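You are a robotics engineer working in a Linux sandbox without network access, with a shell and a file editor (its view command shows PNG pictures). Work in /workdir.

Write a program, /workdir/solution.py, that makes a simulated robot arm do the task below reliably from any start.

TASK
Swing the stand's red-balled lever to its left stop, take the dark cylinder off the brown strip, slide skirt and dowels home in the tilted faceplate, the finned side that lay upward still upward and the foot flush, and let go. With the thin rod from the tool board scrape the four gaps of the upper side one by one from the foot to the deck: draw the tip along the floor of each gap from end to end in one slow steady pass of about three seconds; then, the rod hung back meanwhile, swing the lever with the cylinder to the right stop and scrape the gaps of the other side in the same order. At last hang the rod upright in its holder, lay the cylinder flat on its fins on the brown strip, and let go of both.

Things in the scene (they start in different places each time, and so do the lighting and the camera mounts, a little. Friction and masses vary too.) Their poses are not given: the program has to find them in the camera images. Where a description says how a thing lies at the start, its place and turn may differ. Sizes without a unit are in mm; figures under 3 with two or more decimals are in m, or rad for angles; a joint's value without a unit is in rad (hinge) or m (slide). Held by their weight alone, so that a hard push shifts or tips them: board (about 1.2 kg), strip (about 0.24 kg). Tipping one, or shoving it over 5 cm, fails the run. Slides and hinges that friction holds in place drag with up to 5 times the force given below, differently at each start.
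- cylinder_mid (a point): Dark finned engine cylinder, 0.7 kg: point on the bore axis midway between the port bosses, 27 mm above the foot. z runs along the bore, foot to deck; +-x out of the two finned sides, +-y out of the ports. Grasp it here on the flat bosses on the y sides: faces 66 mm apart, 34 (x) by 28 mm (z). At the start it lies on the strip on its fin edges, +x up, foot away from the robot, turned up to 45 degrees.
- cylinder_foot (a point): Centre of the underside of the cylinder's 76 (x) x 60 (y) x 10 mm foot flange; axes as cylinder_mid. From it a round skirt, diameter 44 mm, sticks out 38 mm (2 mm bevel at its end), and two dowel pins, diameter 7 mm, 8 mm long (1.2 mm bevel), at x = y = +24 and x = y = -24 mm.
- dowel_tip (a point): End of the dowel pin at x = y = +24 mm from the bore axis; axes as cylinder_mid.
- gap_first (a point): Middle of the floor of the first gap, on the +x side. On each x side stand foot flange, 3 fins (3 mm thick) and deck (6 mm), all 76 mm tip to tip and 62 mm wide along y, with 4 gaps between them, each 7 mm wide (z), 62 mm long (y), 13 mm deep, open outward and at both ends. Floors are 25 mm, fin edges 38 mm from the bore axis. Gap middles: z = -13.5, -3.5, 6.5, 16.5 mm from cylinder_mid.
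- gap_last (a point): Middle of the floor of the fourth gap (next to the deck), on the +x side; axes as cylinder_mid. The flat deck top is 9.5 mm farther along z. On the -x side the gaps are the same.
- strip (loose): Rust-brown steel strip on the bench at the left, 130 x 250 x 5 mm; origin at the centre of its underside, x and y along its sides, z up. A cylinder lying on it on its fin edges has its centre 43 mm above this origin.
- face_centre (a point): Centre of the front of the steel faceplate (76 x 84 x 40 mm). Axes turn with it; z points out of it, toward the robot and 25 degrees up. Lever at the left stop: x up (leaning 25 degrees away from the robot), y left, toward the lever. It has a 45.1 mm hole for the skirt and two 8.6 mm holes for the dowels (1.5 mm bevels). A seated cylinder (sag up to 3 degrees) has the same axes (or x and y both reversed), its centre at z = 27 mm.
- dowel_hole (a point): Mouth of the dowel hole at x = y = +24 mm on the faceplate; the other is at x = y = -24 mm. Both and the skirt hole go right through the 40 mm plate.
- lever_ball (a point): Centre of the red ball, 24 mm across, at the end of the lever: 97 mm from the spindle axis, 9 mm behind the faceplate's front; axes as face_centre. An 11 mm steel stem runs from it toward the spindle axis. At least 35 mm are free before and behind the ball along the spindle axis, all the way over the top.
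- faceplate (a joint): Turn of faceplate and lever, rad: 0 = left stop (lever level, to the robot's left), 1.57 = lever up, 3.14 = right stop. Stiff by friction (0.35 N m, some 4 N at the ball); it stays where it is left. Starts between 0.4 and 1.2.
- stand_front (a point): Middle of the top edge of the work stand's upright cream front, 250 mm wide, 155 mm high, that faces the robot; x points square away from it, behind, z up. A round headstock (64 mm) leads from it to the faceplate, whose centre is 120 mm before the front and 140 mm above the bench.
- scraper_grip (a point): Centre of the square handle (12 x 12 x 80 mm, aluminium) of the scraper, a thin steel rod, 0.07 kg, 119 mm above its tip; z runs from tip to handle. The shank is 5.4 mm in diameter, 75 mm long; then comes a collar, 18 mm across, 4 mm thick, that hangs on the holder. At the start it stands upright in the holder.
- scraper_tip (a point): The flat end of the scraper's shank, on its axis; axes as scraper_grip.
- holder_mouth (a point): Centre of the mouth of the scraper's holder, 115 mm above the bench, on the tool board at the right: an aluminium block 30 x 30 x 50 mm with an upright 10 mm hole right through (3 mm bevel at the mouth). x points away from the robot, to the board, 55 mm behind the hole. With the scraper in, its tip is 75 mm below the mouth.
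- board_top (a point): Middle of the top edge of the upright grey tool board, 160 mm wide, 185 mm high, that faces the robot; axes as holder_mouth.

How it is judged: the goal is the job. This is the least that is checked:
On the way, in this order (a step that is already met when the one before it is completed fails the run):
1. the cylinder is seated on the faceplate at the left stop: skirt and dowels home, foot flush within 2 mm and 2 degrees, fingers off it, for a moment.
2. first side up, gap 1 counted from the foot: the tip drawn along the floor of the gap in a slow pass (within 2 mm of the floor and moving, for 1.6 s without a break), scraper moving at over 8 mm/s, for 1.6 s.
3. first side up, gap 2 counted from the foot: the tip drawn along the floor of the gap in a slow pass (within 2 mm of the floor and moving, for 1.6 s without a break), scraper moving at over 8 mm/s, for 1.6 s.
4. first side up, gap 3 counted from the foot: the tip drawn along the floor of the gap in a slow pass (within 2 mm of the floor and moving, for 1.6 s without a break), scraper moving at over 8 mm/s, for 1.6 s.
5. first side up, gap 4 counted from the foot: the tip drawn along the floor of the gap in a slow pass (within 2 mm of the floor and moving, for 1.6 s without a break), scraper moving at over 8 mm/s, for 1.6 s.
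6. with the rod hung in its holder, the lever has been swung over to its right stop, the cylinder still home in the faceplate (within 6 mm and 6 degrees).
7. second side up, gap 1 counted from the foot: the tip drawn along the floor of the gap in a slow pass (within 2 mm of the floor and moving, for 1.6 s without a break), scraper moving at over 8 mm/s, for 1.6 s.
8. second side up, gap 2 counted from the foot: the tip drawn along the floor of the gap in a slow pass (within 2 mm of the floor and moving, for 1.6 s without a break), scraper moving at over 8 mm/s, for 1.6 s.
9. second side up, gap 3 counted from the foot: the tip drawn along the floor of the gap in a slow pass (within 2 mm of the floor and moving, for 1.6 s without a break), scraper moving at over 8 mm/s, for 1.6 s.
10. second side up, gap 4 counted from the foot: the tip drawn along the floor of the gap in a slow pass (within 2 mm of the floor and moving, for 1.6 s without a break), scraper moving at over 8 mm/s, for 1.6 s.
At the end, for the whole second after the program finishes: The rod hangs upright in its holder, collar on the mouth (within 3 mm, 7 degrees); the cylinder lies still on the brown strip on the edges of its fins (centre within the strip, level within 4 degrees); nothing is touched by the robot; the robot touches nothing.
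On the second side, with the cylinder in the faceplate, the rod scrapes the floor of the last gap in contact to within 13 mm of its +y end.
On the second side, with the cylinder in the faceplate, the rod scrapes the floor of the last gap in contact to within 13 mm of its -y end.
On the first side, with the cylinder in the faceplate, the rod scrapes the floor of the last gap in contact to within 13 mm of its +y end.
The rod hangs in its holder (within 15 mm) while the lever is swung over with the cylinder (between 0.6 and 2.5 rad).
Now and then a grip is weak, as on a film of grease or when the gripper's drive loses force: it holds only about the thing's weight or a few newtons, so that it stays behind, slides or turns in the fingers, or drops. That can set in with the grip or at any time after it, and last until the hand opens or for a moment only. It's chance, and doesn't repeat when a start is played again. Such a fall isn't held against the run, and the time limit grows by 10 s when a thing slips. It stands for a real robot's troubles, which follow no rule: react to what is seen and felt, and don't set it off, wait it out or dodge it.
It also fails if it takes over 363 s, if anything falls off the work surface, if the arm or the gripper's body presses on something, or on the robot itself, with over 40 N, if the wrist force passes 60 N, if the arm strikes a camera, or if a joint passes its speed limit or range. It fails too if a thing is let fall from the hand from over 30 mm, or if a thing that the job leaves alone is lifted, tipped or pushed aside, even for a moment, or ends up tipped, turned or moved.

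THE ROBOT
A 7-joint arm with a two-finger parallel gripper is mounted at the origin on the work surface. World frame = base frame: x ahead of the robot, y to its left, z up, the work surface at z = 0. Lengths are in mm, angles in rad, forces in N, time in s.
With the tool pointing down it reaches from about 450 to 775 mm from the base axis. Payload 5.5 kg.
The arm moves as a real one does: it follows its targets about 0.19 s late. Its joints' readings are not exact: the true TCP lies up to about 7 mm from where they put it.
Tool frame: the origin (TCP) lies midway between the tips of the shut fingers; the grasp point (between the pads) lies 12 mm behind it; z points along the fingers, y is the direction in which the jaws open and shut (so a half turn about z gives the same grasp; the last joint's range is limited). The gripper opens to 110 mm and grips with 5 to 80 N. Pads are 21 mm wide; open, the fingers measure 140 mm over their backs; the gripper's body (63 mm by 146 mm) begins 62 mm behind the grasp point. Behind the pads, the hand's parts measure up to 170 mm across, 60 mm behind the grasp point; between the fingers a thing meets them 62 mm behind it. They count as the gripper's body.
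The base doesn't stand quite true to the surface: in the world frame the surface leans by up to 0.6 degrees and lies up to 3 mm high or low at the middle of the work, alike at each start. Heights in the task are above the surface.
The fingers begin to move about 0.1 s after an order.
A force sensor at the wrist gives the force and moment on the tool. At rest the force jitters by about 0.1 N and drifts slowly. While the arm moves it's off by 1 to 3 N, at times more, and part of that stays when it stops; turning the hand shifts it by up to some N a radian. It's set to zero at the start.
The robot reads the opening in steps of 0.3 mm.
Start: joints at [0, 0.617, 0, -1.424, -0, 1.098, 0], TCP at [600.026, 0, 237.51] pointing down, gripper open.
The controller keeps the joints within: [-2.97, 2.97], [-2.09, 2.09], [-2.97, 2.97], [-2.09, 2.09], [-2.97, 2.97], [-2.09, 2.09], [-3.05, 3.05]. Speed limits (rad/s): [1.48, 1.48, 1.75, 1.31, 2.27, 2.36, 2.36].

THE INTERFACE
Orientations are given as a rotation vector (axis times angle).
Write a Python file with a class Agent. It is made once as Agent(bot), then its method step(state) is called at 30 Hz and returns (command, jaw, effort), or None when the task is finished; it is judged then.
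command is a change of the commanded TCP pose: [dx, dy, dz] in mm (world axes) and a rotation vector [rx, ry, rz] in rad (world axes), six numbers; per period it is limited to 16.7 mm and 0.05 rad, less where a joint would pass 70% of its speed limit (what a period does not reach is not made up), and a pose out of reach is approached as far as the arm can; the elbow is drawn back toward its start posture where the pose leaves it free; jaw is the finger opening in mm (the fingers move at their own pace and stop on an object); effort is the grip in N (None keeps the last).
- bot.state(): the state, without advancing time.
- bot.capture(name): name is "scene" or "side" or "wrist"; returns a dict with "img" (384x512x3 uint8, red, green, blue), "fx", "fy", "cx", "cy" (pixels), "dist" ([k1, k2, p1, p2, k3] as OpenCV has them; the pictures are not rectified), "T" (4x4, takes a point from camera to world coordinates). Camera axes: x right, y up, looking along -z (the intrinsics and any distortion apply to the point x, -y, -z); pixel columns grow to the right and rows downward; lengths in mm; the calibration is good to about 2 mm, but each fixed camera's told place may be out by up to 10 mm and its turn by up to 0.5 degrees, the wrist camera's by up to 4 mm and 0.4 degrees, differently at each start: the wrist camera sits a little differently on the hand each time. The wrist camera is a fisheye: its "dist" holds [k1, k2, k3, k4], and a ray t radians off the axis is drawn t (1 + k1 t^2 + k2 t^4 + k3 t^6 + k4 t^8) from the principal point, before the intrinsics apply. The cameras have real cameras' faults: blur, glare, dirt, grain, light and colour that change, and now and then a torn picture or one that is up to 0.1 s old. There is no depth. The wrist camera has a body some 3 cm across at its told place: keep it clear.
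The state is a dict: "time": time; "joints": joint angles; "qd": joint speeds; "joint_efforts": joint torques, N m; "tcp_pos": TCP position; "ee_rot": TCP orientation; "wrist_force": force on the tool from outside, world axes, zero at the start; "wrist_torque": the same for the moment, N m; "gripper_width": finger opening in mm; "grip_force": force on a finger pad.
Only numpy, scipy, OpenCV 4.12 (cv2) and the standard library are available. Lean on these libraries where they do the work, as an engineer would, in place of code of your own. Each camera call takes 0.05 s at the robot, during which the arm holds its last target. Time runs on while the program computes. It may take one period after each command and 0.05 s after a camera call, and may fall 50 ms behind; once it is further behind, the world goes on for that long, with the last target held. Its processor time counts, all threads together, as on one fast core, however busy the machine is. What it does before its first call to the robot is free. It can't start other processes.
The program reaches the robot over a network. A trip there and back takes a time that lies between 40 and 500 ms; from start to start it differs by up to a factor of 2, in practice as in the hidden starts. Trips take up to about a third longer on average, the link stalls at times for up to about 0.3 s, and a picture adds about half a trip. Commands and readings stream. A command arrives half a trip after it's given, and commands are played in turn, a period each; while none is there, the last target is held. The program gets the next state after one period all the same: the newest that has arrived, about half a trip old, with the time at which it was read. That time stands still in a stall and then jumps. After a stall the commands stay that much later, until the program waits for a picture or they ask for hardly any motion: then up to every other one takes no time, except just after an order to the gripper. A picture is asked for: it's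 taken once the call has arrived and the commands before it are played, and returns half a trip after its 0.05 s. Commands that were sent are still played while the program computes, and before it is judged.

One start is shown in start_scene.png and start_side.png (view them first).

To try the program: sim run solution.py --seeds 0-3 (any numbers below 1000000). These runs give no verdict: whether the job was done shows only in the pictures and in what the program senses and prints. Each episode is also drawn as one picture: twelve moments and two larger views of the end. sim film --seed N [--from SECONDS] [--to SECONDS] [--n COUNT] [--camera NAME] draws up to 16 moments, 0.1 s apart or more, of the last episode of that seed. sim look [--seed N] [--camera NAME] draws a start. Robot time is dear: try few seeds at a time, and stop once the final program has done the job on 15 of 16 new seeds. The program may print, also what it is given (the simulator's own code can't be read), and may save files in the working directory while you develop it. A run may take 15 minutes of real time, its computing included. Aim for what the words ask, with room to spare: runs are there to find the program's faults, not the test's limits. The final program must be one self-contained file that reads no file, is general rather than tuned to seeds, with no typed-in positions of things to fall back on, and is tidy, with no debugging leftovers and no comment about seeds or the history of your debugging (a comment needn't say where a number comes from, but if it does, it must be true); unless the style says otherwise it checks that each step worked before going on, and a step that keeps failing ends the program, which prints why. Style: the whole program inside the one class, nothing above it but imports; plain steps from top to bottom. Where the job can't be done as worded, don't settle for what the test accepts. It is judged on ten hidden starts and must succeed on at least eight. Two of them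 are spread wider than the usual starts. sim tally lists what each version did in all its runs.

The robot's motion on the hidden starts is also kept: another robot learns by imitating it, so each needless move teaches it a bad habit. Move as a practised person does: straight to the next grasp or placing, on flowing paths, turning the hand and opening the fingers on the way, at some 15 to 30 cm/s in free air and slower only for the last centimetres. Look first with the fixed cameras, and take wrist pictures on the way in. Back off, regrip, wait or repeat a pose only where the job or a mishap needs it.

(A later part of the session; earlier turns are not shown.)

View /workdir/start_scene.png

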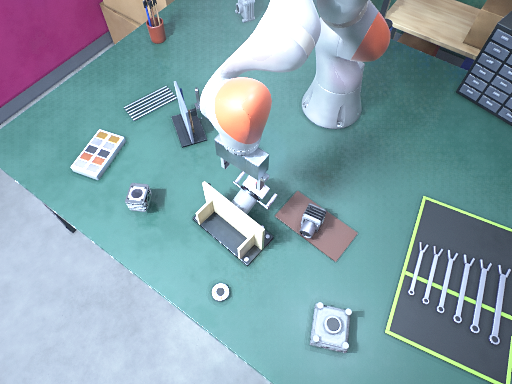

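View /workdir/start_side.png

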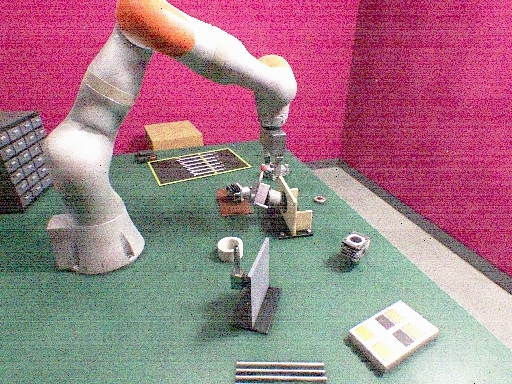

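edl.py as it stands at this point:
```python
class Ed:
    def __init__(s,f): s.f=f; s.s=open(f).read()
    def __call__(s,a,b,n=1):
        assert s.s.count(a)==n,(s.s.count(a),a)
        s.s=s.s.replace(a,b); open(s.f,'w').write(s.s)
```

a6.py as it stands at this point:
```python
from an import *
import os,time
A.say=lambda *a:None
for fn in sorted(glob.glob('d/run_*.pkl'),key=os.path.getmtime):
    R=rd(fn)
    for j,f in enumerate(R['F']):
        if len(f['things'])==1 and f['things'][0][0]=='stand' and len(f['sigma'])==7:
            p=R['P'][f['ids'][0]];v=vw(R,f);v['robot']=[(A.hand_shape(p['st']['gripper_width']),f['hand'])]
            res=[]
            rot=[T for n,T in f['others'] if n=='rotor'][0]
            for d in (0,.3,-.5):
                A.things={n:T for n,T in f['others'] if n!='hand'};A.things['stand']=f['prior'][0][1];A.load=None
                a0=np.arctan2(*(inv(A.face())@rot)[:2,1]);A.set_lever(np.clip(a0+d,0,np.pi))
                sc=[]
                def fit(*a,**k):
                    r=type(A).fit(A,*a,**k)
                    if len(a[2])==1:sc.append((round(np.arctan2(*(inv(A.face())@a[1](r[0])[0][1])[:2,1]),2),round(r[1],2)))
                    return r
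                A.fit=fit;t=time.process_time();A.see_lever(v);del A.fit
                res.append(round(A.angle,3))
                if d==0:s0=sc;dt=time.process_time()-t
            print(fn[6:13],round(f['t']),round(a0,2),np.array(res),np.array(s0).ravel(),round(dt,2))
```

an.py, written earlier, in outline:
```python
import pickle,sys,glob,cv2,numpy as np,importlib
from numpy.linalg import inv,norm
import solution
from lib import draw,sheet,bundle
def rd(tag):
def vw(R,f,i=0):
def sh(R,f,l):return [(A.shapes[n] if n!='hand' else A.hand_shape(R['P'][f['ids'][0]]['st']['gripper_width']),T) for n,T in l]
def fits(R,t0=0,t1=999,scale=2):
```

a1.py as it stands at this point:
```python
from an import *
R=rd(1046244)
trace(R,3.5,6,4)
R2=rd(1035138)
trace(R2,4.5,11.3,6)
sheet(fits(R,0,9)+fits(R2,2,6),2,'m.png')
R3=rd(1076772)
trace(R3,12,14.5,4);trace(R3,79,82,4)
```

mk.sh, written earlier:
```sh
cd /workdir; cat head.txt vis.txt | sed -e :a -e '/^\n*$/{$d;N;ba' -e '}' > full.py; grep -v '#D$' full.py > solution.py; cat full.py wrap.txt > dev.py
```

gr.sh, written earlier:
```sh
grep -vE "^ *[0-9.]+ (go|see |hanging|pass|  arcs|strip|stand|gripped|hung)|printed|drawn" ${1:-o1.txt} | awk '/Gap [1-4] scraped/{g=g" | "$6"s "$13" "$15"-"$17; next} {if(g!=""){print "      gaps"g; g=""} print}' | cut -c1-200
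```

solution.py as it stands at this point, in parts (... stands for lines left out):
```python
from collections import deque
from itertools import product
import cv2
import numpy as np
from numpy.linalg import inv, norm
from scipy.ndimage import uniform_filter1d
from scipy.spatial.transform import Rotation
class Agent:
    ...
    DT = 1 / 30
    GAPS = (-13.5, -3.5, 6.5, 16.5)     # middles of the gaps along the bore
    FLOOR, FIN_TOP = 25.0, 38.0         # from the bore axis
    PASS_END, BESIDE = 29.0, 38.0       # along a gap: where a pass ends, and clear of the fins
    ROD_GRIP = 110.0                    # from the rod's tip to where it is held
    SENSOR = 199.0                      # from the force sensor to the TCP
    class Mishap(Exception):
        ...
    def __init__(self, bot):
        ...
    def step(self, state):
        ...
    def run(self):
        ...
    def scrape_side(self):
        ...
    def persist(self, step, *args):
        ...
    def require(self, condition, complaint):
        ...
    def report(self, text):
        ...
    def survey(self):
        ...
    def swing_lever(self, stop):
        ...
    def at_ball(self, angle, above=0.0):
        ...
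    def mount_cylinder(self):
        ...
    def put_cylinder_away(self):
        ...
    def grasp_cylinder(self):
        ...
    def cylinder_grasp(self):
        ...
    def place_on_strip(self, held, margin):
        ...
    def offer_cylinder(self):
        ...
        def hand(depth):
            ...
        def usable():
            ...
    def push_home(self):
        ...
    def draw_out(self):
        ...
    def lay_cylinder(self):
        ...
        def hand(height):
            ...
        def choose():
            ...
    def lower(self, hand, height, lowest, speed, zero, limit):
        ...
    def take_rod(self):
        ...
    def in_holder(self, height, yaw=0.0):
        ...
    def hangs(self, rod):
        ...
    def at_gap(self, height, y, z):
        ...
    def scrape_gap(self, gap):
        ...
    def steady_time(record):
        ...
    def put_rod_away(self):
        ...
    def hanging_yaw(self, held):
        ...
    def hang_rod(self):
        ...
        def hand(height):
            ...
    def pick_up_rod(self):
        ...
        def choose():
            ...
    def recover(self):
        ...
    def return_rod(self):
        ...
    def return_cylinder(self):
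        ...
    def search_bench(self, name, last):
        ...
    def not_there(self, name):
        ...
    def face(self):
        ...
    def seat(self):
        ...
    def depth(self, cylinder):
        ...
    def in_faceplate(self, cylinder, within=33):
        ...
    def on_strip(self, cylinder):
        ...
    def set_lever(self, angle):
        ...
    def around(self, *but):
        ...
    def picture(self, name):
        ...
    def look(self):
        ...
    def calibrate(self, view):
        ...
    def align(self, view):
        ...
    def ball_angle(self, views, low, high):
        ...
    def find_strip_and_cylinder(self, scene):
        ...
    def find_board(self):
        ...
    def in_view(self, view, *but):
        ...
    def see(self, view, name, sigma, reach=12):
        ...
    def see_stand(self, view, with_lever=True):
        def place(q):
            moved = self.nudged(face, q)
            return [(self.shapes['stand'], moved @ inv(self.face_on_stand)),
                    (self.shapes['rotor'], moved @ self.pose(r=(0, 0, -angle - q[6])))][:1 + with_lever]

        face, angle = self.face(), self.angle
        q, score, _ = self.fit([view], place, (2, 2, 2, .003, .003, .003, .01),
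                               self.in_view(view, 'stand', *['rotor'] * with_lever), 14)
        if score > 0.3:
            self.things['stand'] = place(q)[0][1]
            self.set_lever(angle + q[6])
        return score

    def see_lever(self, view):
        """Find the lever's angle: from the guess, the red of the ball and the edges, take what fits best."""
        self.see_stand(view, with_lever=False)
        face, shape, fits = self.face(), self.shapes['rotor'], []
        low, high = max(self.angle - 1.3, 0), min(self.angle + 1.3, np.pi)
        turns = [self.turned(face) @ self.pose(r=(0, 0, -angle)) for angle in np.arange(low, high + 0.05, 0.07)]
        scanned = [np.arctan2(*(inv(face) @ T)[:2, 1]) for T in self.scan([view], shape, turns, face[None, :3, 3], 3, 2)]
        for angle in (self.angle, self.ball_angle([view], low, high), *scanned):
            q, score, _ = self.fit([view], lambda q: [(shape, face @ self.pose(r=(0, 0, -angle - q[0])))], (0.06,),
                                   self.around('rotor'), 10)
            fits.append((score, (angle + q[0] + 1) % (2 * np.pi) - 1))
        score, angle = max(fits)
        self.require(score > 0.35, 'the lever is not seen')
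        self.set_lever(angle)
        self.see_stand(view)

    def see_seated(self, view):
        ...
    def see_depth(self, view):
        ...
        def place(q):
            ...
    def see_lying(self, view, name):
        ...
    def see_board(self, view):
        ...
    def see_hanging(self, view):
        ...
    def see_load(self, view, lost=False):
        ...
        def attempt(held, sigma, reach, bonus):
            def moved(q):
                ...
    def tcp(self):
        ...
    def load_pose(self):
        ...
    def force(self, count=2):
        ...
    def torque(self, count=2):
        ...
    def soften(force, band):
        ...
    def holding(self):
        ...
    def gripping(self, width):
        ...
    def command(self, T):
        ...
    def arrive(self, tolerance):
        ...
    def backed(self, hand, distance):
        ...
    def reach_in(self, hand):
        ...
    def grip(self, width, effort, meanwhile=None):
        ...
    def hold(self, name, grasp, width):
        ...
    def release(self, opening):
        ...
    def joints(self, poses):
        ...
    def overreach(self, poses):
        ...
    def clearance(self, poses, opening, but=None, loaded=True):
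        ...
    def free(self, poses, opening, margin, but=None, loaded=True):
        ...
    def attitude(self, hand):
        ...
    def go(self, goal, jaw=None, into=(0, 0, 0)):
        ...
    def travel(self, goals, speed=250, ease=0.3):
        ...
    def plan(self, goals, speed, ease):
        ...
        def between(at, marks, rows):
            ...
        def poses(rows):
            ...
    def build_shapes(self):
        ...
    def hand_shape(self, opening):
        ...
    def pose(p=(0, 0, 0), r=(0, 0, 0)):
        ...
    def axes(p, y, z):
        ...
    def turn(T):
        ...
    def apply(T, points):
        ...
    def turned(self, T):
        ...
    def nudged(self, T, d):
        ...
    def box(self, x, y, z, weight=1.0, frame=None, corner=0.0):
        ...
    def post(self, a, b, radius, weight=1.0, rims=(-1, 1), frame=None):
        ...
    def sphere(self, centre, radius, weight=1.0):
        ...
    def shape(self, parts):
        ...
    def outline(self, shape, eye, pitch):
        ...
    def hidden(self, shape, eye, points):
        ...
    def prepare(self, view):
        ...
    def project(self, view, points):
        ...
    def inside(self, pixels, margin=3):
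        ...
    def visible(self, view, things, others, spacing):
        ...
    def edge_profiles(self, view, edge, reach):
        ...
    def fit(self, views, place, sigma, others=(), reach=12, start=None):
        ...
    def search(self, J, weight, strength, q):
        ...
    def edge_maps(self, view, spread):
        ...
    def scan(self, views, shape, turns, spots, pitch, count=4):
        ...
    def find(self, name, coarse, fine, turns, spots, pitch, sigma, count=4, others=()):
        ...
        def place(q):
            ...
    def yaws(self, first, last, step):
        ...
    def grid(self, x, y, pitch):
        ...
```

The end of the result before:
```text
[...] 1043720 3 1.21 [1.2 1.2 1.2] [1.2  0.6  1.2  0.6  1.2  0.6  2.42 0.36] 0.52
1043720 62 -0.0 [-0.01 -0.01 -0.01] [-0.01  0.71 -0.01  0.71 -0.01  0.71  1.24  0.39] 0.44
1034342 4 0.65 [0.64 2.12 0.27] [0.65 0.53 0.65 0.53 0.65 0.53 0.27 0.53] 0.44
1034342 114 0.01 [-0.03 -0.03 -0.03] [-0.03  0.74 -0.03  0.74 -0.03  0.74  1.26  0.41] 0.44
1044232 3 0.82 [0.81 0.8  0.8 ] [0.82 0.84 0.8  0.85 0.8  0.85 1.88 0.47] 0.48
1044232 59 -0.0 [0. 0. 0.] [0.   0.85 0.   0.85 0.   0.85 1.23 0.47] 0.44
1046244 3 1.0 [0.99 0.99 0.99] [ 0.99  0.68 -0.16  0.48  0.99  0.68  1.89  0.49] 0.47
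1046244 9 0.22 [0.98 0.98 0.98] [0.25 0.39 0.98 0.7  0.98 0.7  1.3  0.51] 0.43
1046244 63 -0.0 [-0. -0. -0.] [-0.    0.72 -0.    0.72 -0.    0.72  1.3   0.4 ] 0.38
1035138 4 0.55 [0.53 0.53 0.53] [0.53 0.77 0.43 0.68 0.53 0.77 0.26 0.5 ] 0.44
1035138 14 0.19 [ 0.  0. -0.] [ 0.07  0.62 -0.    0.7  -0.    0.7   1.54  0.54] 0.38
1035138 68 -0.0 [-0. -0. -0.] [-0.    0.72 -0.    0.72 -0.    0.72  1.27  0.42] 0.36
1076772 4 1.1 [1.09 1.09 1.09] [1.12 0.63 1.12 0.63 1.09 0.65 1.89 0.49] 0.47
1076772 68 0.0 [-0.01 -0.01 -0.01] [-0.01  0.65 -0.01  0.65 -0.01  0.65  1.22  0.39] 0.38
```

```bash
cd /workdir && cat > ed4.py <<'EOF'
from edl import Ed
rep=Ed('head.txt')
rep("""        score, angle = max(fits)
""","""        score, angle = max(fits, key=lambda found: found[0] - 0.15 * min(abs(found[1] - self.angle), 0.6))
""")
EOF
python3 ed4.py; sh mk.sh; python3 a6.py | grep -E "1034342|1046244|1035138" | cut -c1-60; cat > a1.py <<'EOF'
from an import *
R=rd(1034342)
sheet(fits(R,2,5)+fits(R,112,116),2,'m.png')
EOF
python3 a1.py
```

View /workdir/m.png

```text
1034342 4 0.65 [0.64 0.64 0.27] [0.65 0.53 0.65 0.53 0.65 0.
1034342 114 0.01 [-0.03 -0.03 -0.03] [-0.03  0.74 -0.03  0.7
1046244 3 1.0 [0.99 0.99 0.99] [ 0.99  0.68 -0.16  0.48  0.9
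1046244 9 0.22 [0.98 0.98 0.98] [0.25 0.39 0.98 0.7  0.98 0.
1046244 63 -0.0 [-0. -0. -0.] [-0.    0.72 -0.    0.72 -0.  
1035138 4 0.55 [0.53 0.53 0.53] [0.53 0.77 0.43 0.68 0.53 0.
1035138 14 0.19 [ 0.  0. -0.] [ 0.07  0.62 -0.    0.7  -0.  
1035138 68 -0.0 [-0. -0. -0.] [-0.    0.72 -0.    0.72 -0.
```

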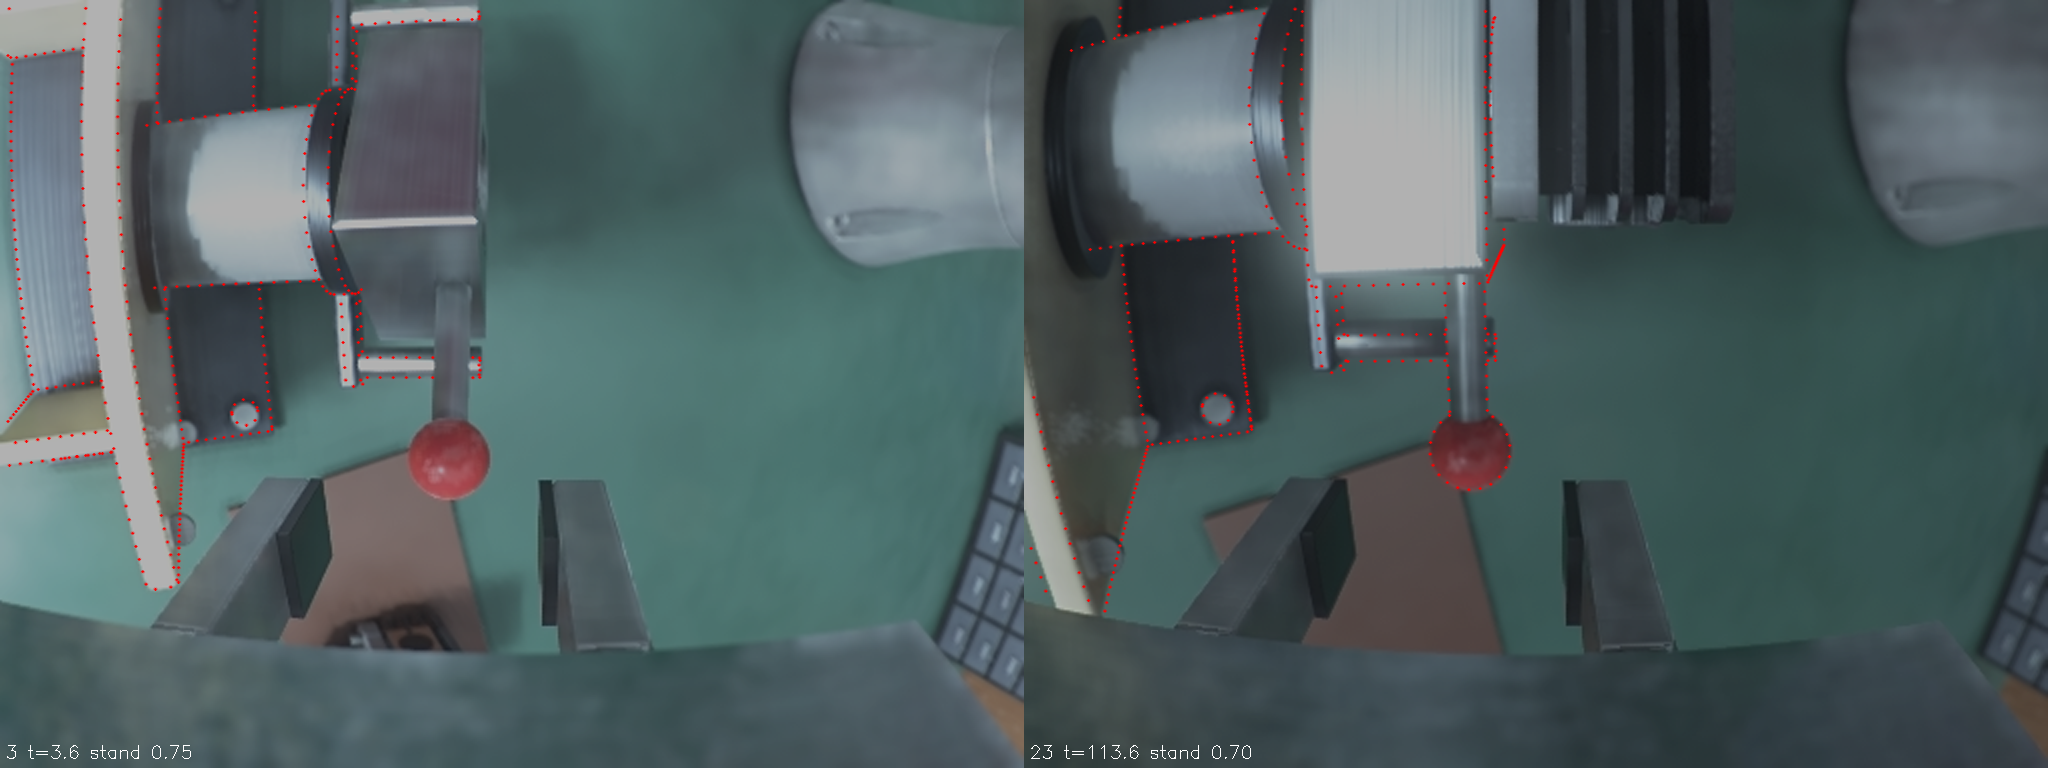

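```bash
cd /workdir && cat > a7.py <<'EOF'
from an import *
import os,time
rows=[]
for fn in sorted(glob.glob('d/run_*.pkl'),key=os.path.getmtime):
    R=rd(fn);seen=set()
    for j,f in enumerate(R['F']):
        if len(f['things'])==2 and f['things'][0][0]=='stand' and len(f['sigma'])==7 and f['ids'][0] not in seen:
            p=R['P'][f['ids'][0]];seen.add(f['ids'][0])
            if 60<p['st']['gripper_width']<68:continue
            v=vw(R,f);v['robot']=[(A.hand_shape(p['st']['gripper_width']),f['hand'])]
            oth=[(A.shapes[n],T) for n,T in f['others'] if n!='hand']
            face=f['prior'][0][1]@A.face_on_stand;ang=np.arctan2(*(inv(face)@f['things'][1][1])[:2,1])
            def place(q):
                m=A.nudged(face,q);return [(A.shapes['stand'],m@inv(A.face_on_stand)),(A.shapes['rotor'],m@A.pose(r=(0,0,-ang-q[6])))]
            o=[A.fit([v],place,(t,t,t,r,r,r,.01),oth,14) for t,r in ((2,.003),(2.5,.006),(3,.012))]
            rows.append([x[1] for x in o])
            if np.ptp(rows[-1])>.02 or max(norm(a[0][:3]-o[0][0][:3]) for a in o)>1: print(fn[6:13],round(f['t']),np.array(rows[-1]),*[np.r_[x[0][:3],x[0][3:6]*1e3].round(1) for x in o])
print(len(rows),np.mean(rows,0).round(3)*100)
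EOF
python3 a7.py
```

```text
1041105 28 [0.65 0.69 0.69] [ 0.8 -0.5  0.3  2.  -1.1 -1.7] [ 1.6 -1.1  0.7  5.4 -2.3 -7.5] [  2.   -1.4   0.9   6.5  -2.8 -12.8]
1056820 25 [0.72 0.74 0.75] [-0.2  0.2  0.7  0.7  1.4 -0.8] [-0.3  0.1  0.7  1.7  2.1 -3.6] [-0.3  0.1  0.7  2.2  2.4 -6.8]
1056820 46 [0.72 0.76 0.76] [ 0.3 -0.1  0.6 -2.7 -4.  -1.1] [-0.2  0.2  0.3 -2.8 -7.5 -5.4] [ -0.3   0.4   0.3 -10.8  -8.6   5.5]
1056820 91 [0.76 0.77 0.78] [-0.6  0.6  0.9 -1.2 -0.5 -2.3] [-0.3  0.5  1.  -2.4 -0.8 -4.1] [-0.2  0.4  1.  -1.3 -0.8 -8.2]
1043720 77 [0.62 0.63 0.64] [-0.5 -0.   0.4 -1.  -1.1 -0.7] [-0.5 -0.   0.4 -0.3 -2.5 -3.2] [-0.5 -0.1  0.5  1.3 -3.4 -7.2]
1043720 102 [0.66 0.67 0.69] [-0.1 -0.  -0.   0.  -1.  -1.1] [-0.1 -0.  -0.   1.1 -2.  -3.9] [-0.1 -0.1 -0.   2.6 -2.7 -7.7]
1034342 4 [0.74 0.75 0.76] [ 1.1 -0.6  0.9 -0.3 -1.8 -1.7] [ 1.  -0.6  0.9  1.7 -2.9 -5.8] [  0.9  -0.7   0.9   4.1  -3.3 -11.5]
1034342 64 [0.63 0.69 0.68] [ 2.6 -1.2  0.2 -0.7  0.3 -0.9] [ 5.3 -2.3  2.1 -1.  -1.1 -3.7] [ 5.6 -2.3  2.2 -3.7 -1.3 -1.2]
1034342 73 [0.64 0.66 0.66] [ 1.7 -1.1  2.   1.5 -0.6 -0.4] [ 2.  -1.4  2.   5.  -0.7 -4.7] [ 2.  -1.6  2.1  6.3 -1.1 -8.6]
1034342 83 [0.67 0.69 0.71] [ 1.4  0.1  0.2 -0.2  0.3 -1.3] [ 1.5  0.1  0.2 -4.7  0.4  3.7] [ 1.7  0.3  0.3 -8.6  0.4 10.5]
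1034342 114 [0.7  0.71 0.73] [ 0.3 -0.   0.2  0.7  0.7 -1.4] [ 0.2 -0.2  0.2  1.4  1.1 -4.4] [-0.1 -0.3  0.1  2.2  1.4 -8.7]
1035138 37 [0.74 0.76 0.75] [-0.2  0.1  0.9 -0.2  0.2 -0.3] [-0.3  0.1  0.9  3.2 -0.1 -5.5] [-0.5  0.3  0.7 -5.9  0.6  8.9]
1076772 68 [0.71 0.72 0.74] [ 0.6 -0.2  0.3  2.6 -1.3  0.1] [ 0.5 -0.4  0.2  5.8 -3.9 -0.9] [ 0.4 -0.6  0.1  8.1 -5.7 -3. ]
75 [70.8 71.5 71.8]
```

```bash
cd /workdir && cat > a8.py <<'EOF'
from an import *
R=rd(1034342);ims=[]
for t in (3.6,113.6):
    f=[f for f in R['F'] if abs(f['t']-t)<.3 and len(f['things'])==2][0];p=R['P'][f['ids'][0]]
    v=vw(R,f);v['robot']=[(A.hand_shape(p['st']['gripper_width']),f['hand'])]
    oth=[(A.shapes[n],T) for n,T in f['others'] if n!='hand']
    face=f['things'][0][1]@A.face_on_stand;ang=np.arctan2(*(inv(face)@f['things'][1][1])[:2,1])
    def place(q):
        m=A.nudged(face,q);return [(A.shapes['stand'],m@inv(A.face_on_stand)),(A.shapes['rotor'],m@A.pose(r=(0,0,-ang-q[6])))]
    sg=np.array((3,3,3,.012,.012,.012,.03))
    o=sorted([A.fit([v],place,sg,oth,8,start=np.random.randn(7)*sg*.6)[:2] for _ in range(40)],key=lambda x:-x[1])
    for x in o[:3]:print(np.r_[x[0][:3],x[0][3:]*1e3].round(1),round(x[1],2),ang)
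    im=cv2.resize(p['img'][...,::-1],None,fx=2,fy=2,interpolation=cv2.INTER_CUBIC)
    for q in A.visible(v,place(o[0][0]),oth,7)['pixel']: cv2.circle(im,tuple(((q+.5)*16-4).astype(int)),7,(0,0,255),-1,cv2.LINE_AA,3)
    ims.append(im)
sheet(ims,2,'m.png')
EOF
python3 a8.py
```

View /workdir/m.png

```text
[ -0.3  -0.3  -0.1   4.7  -1.3 -11.2 -11.1] 0.77 0.6373214584776739
[ -0.3  -0.3  -0.1   4.6  -1.3 -11.2 -11.1] 0.77 0.6373214584776739
[ -0.3  -0.3  -0.1   4.6  -1.3 -11.1 -11.1] 0.77 0.6373214584776739
[ -0.6  -0.5  -0.1   2.8   0.5 -10.1   5.2] 0.73 -0.027960869438217597
[ -0.7  -0.5  -0.2   3.3   0.2 -10.5   7.2] 0.73 -0.027960869438217597
[ -0.7  -0.5  -0.2   3.3   0.2 -10.6   7. ] 0.73 -0.027960869438217597
```

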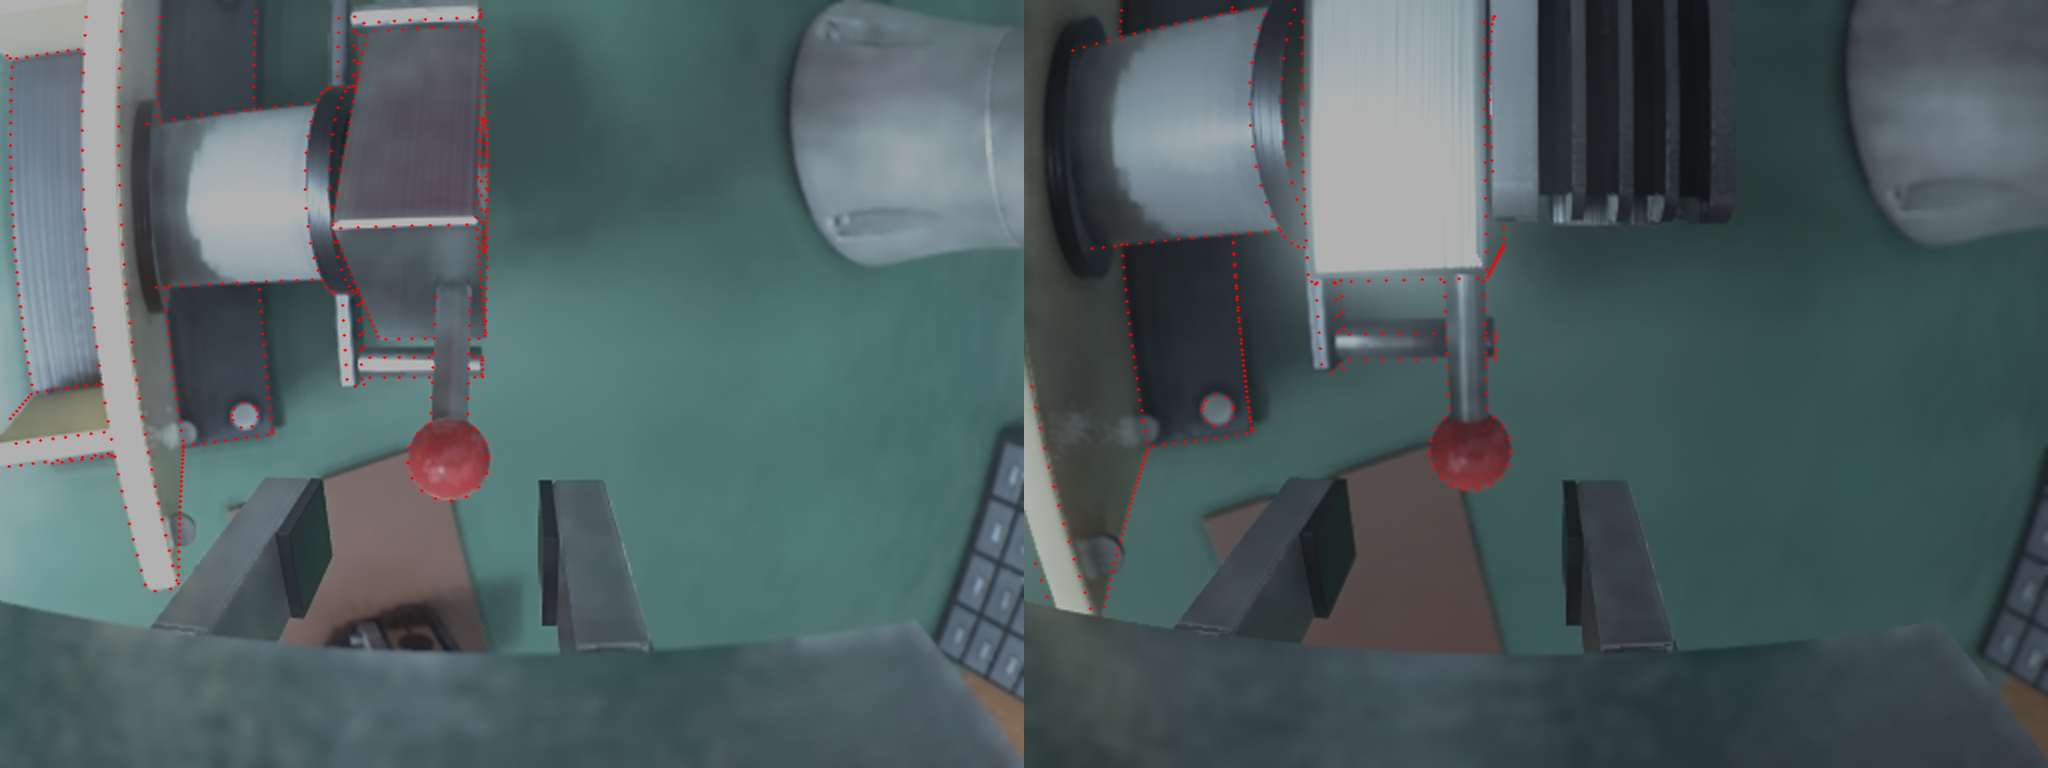

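```bash
cd /workdir && cat > ed5.py <<'EOF'
from edl import Ed
rep=Ed('head.txt')
rep("(2, 2, 2, .003, .003, .003, .01)","(2, 2, 2, .004, .004, .004, .01)")
EOF
python3 ed5.py; sh mk.sh; cat > hook.txt <<'EOF'

Logged = Agent
class Agent(Logged):
    """Development only: opens the fingers at a chosen moment to exercise the recovery."""
    PLAN = {1044232: ('cylinder', 1, 1.5), 1046244: ('rod', 1, 1.7), 1035138: ('rod', 2, 9.0), 1076772: ('cylinder', -1, 3.2)}
    def put(s, k, x):
        if k == 'P' and not hasattr(s, 'tag'): s.tag = int(x['T'][0, 3] * 1000)
        Logged.put(s, k, x)
    def hold(s, name, grasp, width):
        seated = name == 'cylinder' and s.in_faceplate(s.things[name])
        Logged.hold(s, name, grasp, width)
        s.count = getattr(s, 'count', {}); s.count[name] = s.count.get(name, 0) + 1
        what, n, after = s.PLAN[s.tag]
        if what == name and not hasattr(s, 'drop') and (s.count[name] == n or n < 0 and seated): s.drop = s.state['time'] + after
    def step(s, st):
        r = Logged.step(s, st)
        if r and 0 < st['time'] - getattr(s, 'drop', 1e9) < 0.35:
            r = (r[0], s.width + 6, r[2])
        return r
EOF
cat dev.py hook.txt > devh.py; sim run devh.py --seeds 8-11 > o1.txt 2>&1; sh gr.sh
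```

```text
seed 8: stopped at 110.37 s: the force at the wrist passed 60 N (110.37 s, 2.31 s of it while the program computed)
  peaks (forces smoothed over 0.04 s; joint_speed as a share of its limit): {'wrist_N': 67.96, 'joint_speed': 0.53}
    tag 1076772
       3.6 lever [0.641 0.641 0.655 0.517 1.117 1.117 1.091 1.871]
       8.8 swung -0.029 [0.329 1.259 0.619] 10.944 15.439 22.62
      9.0 s  Lever at the left stop
      11.0 lying [-4.882 -0.267  1.415] 0.86
      12.7 board [ 470.074 -248.672   -0.031] 0.681 [-143.049 -288.957   -1.637]
      21.4 seated [-0.959 -0.272 -1.078] [ 0.002 -0.001  0.   ] [10.849 -1.611 14.811] 0.0
     21.6 s  Cylinder seated, pushed with 15 N
      28.9 seated depth 0.432 0.854
      gaps | 2.9s 24.1 2.2-5.9 | 2.2s 23.4 1.5-4.7 | 2.9s 23.3 1.7-5.5 | 2.9s 22.4 1.8-5.1
     56.4 s  Rod hung in its holder
      59.4 lever [ 0.656  0.655  0.655  0.382 -0.013 -0.013 -0.013  1.24 ]
      66.8 swung 3.195 [-0.239 -1.783  0.203] 13.02 17.046 22.62
     67.0 s  Lever at the right stop
      73.5 seated depth 0.223 0.882
      gaps | 2.9s 22.4 2.4-6.1 | 2.9s 21.7 1.5-5.3 | 2.9s 21.6 1.7-5.8 | 2.9s 20.9 2.0-5.2
    102.1 s  Rod hung in its holder
     104.8 seated depth 1.632 0.976
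seed 9: ran (31.88 s, 1.7 s of it while the program computed)
  peaks (forces smoothed over 0.04 s; joint_speed as a share of its limit): {'wrist_N': 26.23, 'joint_speed': 0.57}
    tag 1046244
       3.1 lever [ 0.676  0.496  0.676  0.487  0.991 -0.174  0.991  1.891]
       7.3 swung -0.012 [-0.109  0.208  0.267] 11.788 16.412 22.62
      7.5 s  Lever at the left stop
       9.7 lying [-6.463 -1.097  2.392] 0.839
      11.3 board [ 475.701 -180.273   -1.185] 0.702 [-155.247 -199.418   -1.436]
      20.5 seated [-1.325  0.475 -0.291] [ 0.002  0.001 -0.   ] [11.674  0.417 14.639] 0.0
     20.8 s  Cylinder seated, pushed with 15 N
     27.3 s  Mishap in scrape_gap: the rod has moved in the fingers
      30.1 searched [[  0.006  -0.992  -0.13  662.17 ]
     [ -0.038  -0.13    0.991 -45.429]
     [ -0.999  -0.001  -0.038  11.691]
     [  0.      0.      0.      1.   ]] 0.77
     30.1 s  Stopped: the rod lies where it cannot be grasped
seed 10: ran (21.17 s, 2.49 s of it while the program computed)
  peaks (forces smoothed over 0.04 s; joint_speed as a share of its limit): {'wrist_N': 25.64, 'joint_speed': 0.57}
    tag 1044232
       3.3 lever [0.847 0.857 0.848 0.474 0.817 0.804 0.818 1.881]
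       8.0 swung -0.029 [-0.056  0.698  0.394] 11.915 17.524 22.62
      8.2 s  Lever at the left stop
      10.8 lying [-2.355 -3.119  1.117] 0.896
      12.5 board [ 526.44  -245.648   -0.997] 0.7 [-129.933 -321.684    0.555]
     14.5 s  Mishap in mount_cylinder: the grip on the cylinder is weak
     14.7 s  Mishap in mount_cylinder: the cylinder has left the hand
      16.5 seated depth 0.8 0.348
     16.5 s  Mishap in mount_cylinder: the cylinder is not where it was thought to be
      18.2 searched [[ -0.997  -0.081  -0.002 586.84 ]
     [  0.081  -0.997  -0.001  32.721]
     [ -0.002  -0.001   1.     65.878]
     [  0.      0.      0.      1.   ]] 0.724
     18.2 s  Stopped: the cylinder lies where it cannot be grasped
seed 11: ran (110.65 s, 2.6 s of it while the program computed)
  peaks (forces smoothed over 0.04 s; joint_speed as a share of its limit): {'wrist_N': 52.47, 'joint_speed': 0.58}
    tag 1035138
       3.5 lever [0.765 0.692 0.766 0.518 0.528 0.435 0.527 0.281]
       7.6 swung -0.016 [-0.046  0.089  0.059] 11.747 16.764 22.62
      7.9 s  Lever at the left stop
      10.7 lying [-1.798  3.702  0.814] 0.821
      12.4 board [ 456.026 -330.05    -1.392] 0.764 [-168.014 -335.7     -0.96 ]
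      21.2 seated [ 0.224 -0.187 -0.998] [ 0.003  0.008 -0.   ] [13.319 -0.545 13.641] 0.0
     21.5 s  Cylinder seated, pushed with 14 N
      28.9 seated depth 0.496 0.831
      gaps | 2.9s 25.9 1.8-5.1 | 2.9s 25.5 2.0-4.7 | 2.9s 25.1 2.1-4.6 | 2.9s 24.6 2.0-4.7
     56.3 s  Rod hung in its holder
      59.4 lever [ 0.739  0.739  0.739  0.421 -0.     0.     0.     1.263]
      67.5 swung 3.201 [-0.708 -2.023  2.696] 13.104 18.414 22.62
     67.8 s  Lever at the right stop
      74.8 seated depth 0.257 0.881
      gaps | 2.9s 25.6 2.1-5.5
     81.4 s  Mishap in scrape_gap: the grip on the rod is weak
     81.5 s  Mishap in scrape_gap: the rod has left the hand
      84.5 searched [[  0.033  -0.172  -0.984 531.087]
     [ -0.006  -0.985   0.172  30.347]
     [ -0.999  -0.     -0.033  12.079]
     [  0.      0.      0.      1.   ]] 0.777
      88.3 lying [-5.237  4.982  0.158] 0.504
    103.2 s  Rod hung in its holder
    107.3 s  Mishap in scrape_gap: the rod is not where it was thought to be
     108.8 searched [[  -0.018   -0.843    0.537  419.822]
     [  -0.033    0.537    0.843 -395.482]
     [  -0.999   -0.003   -0.037   12.269]
     [   0.       0.       0.       1.   ]] 0.707
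    108.8 s  Stopped: the rod lies where it cannot be grasped
4 run
```

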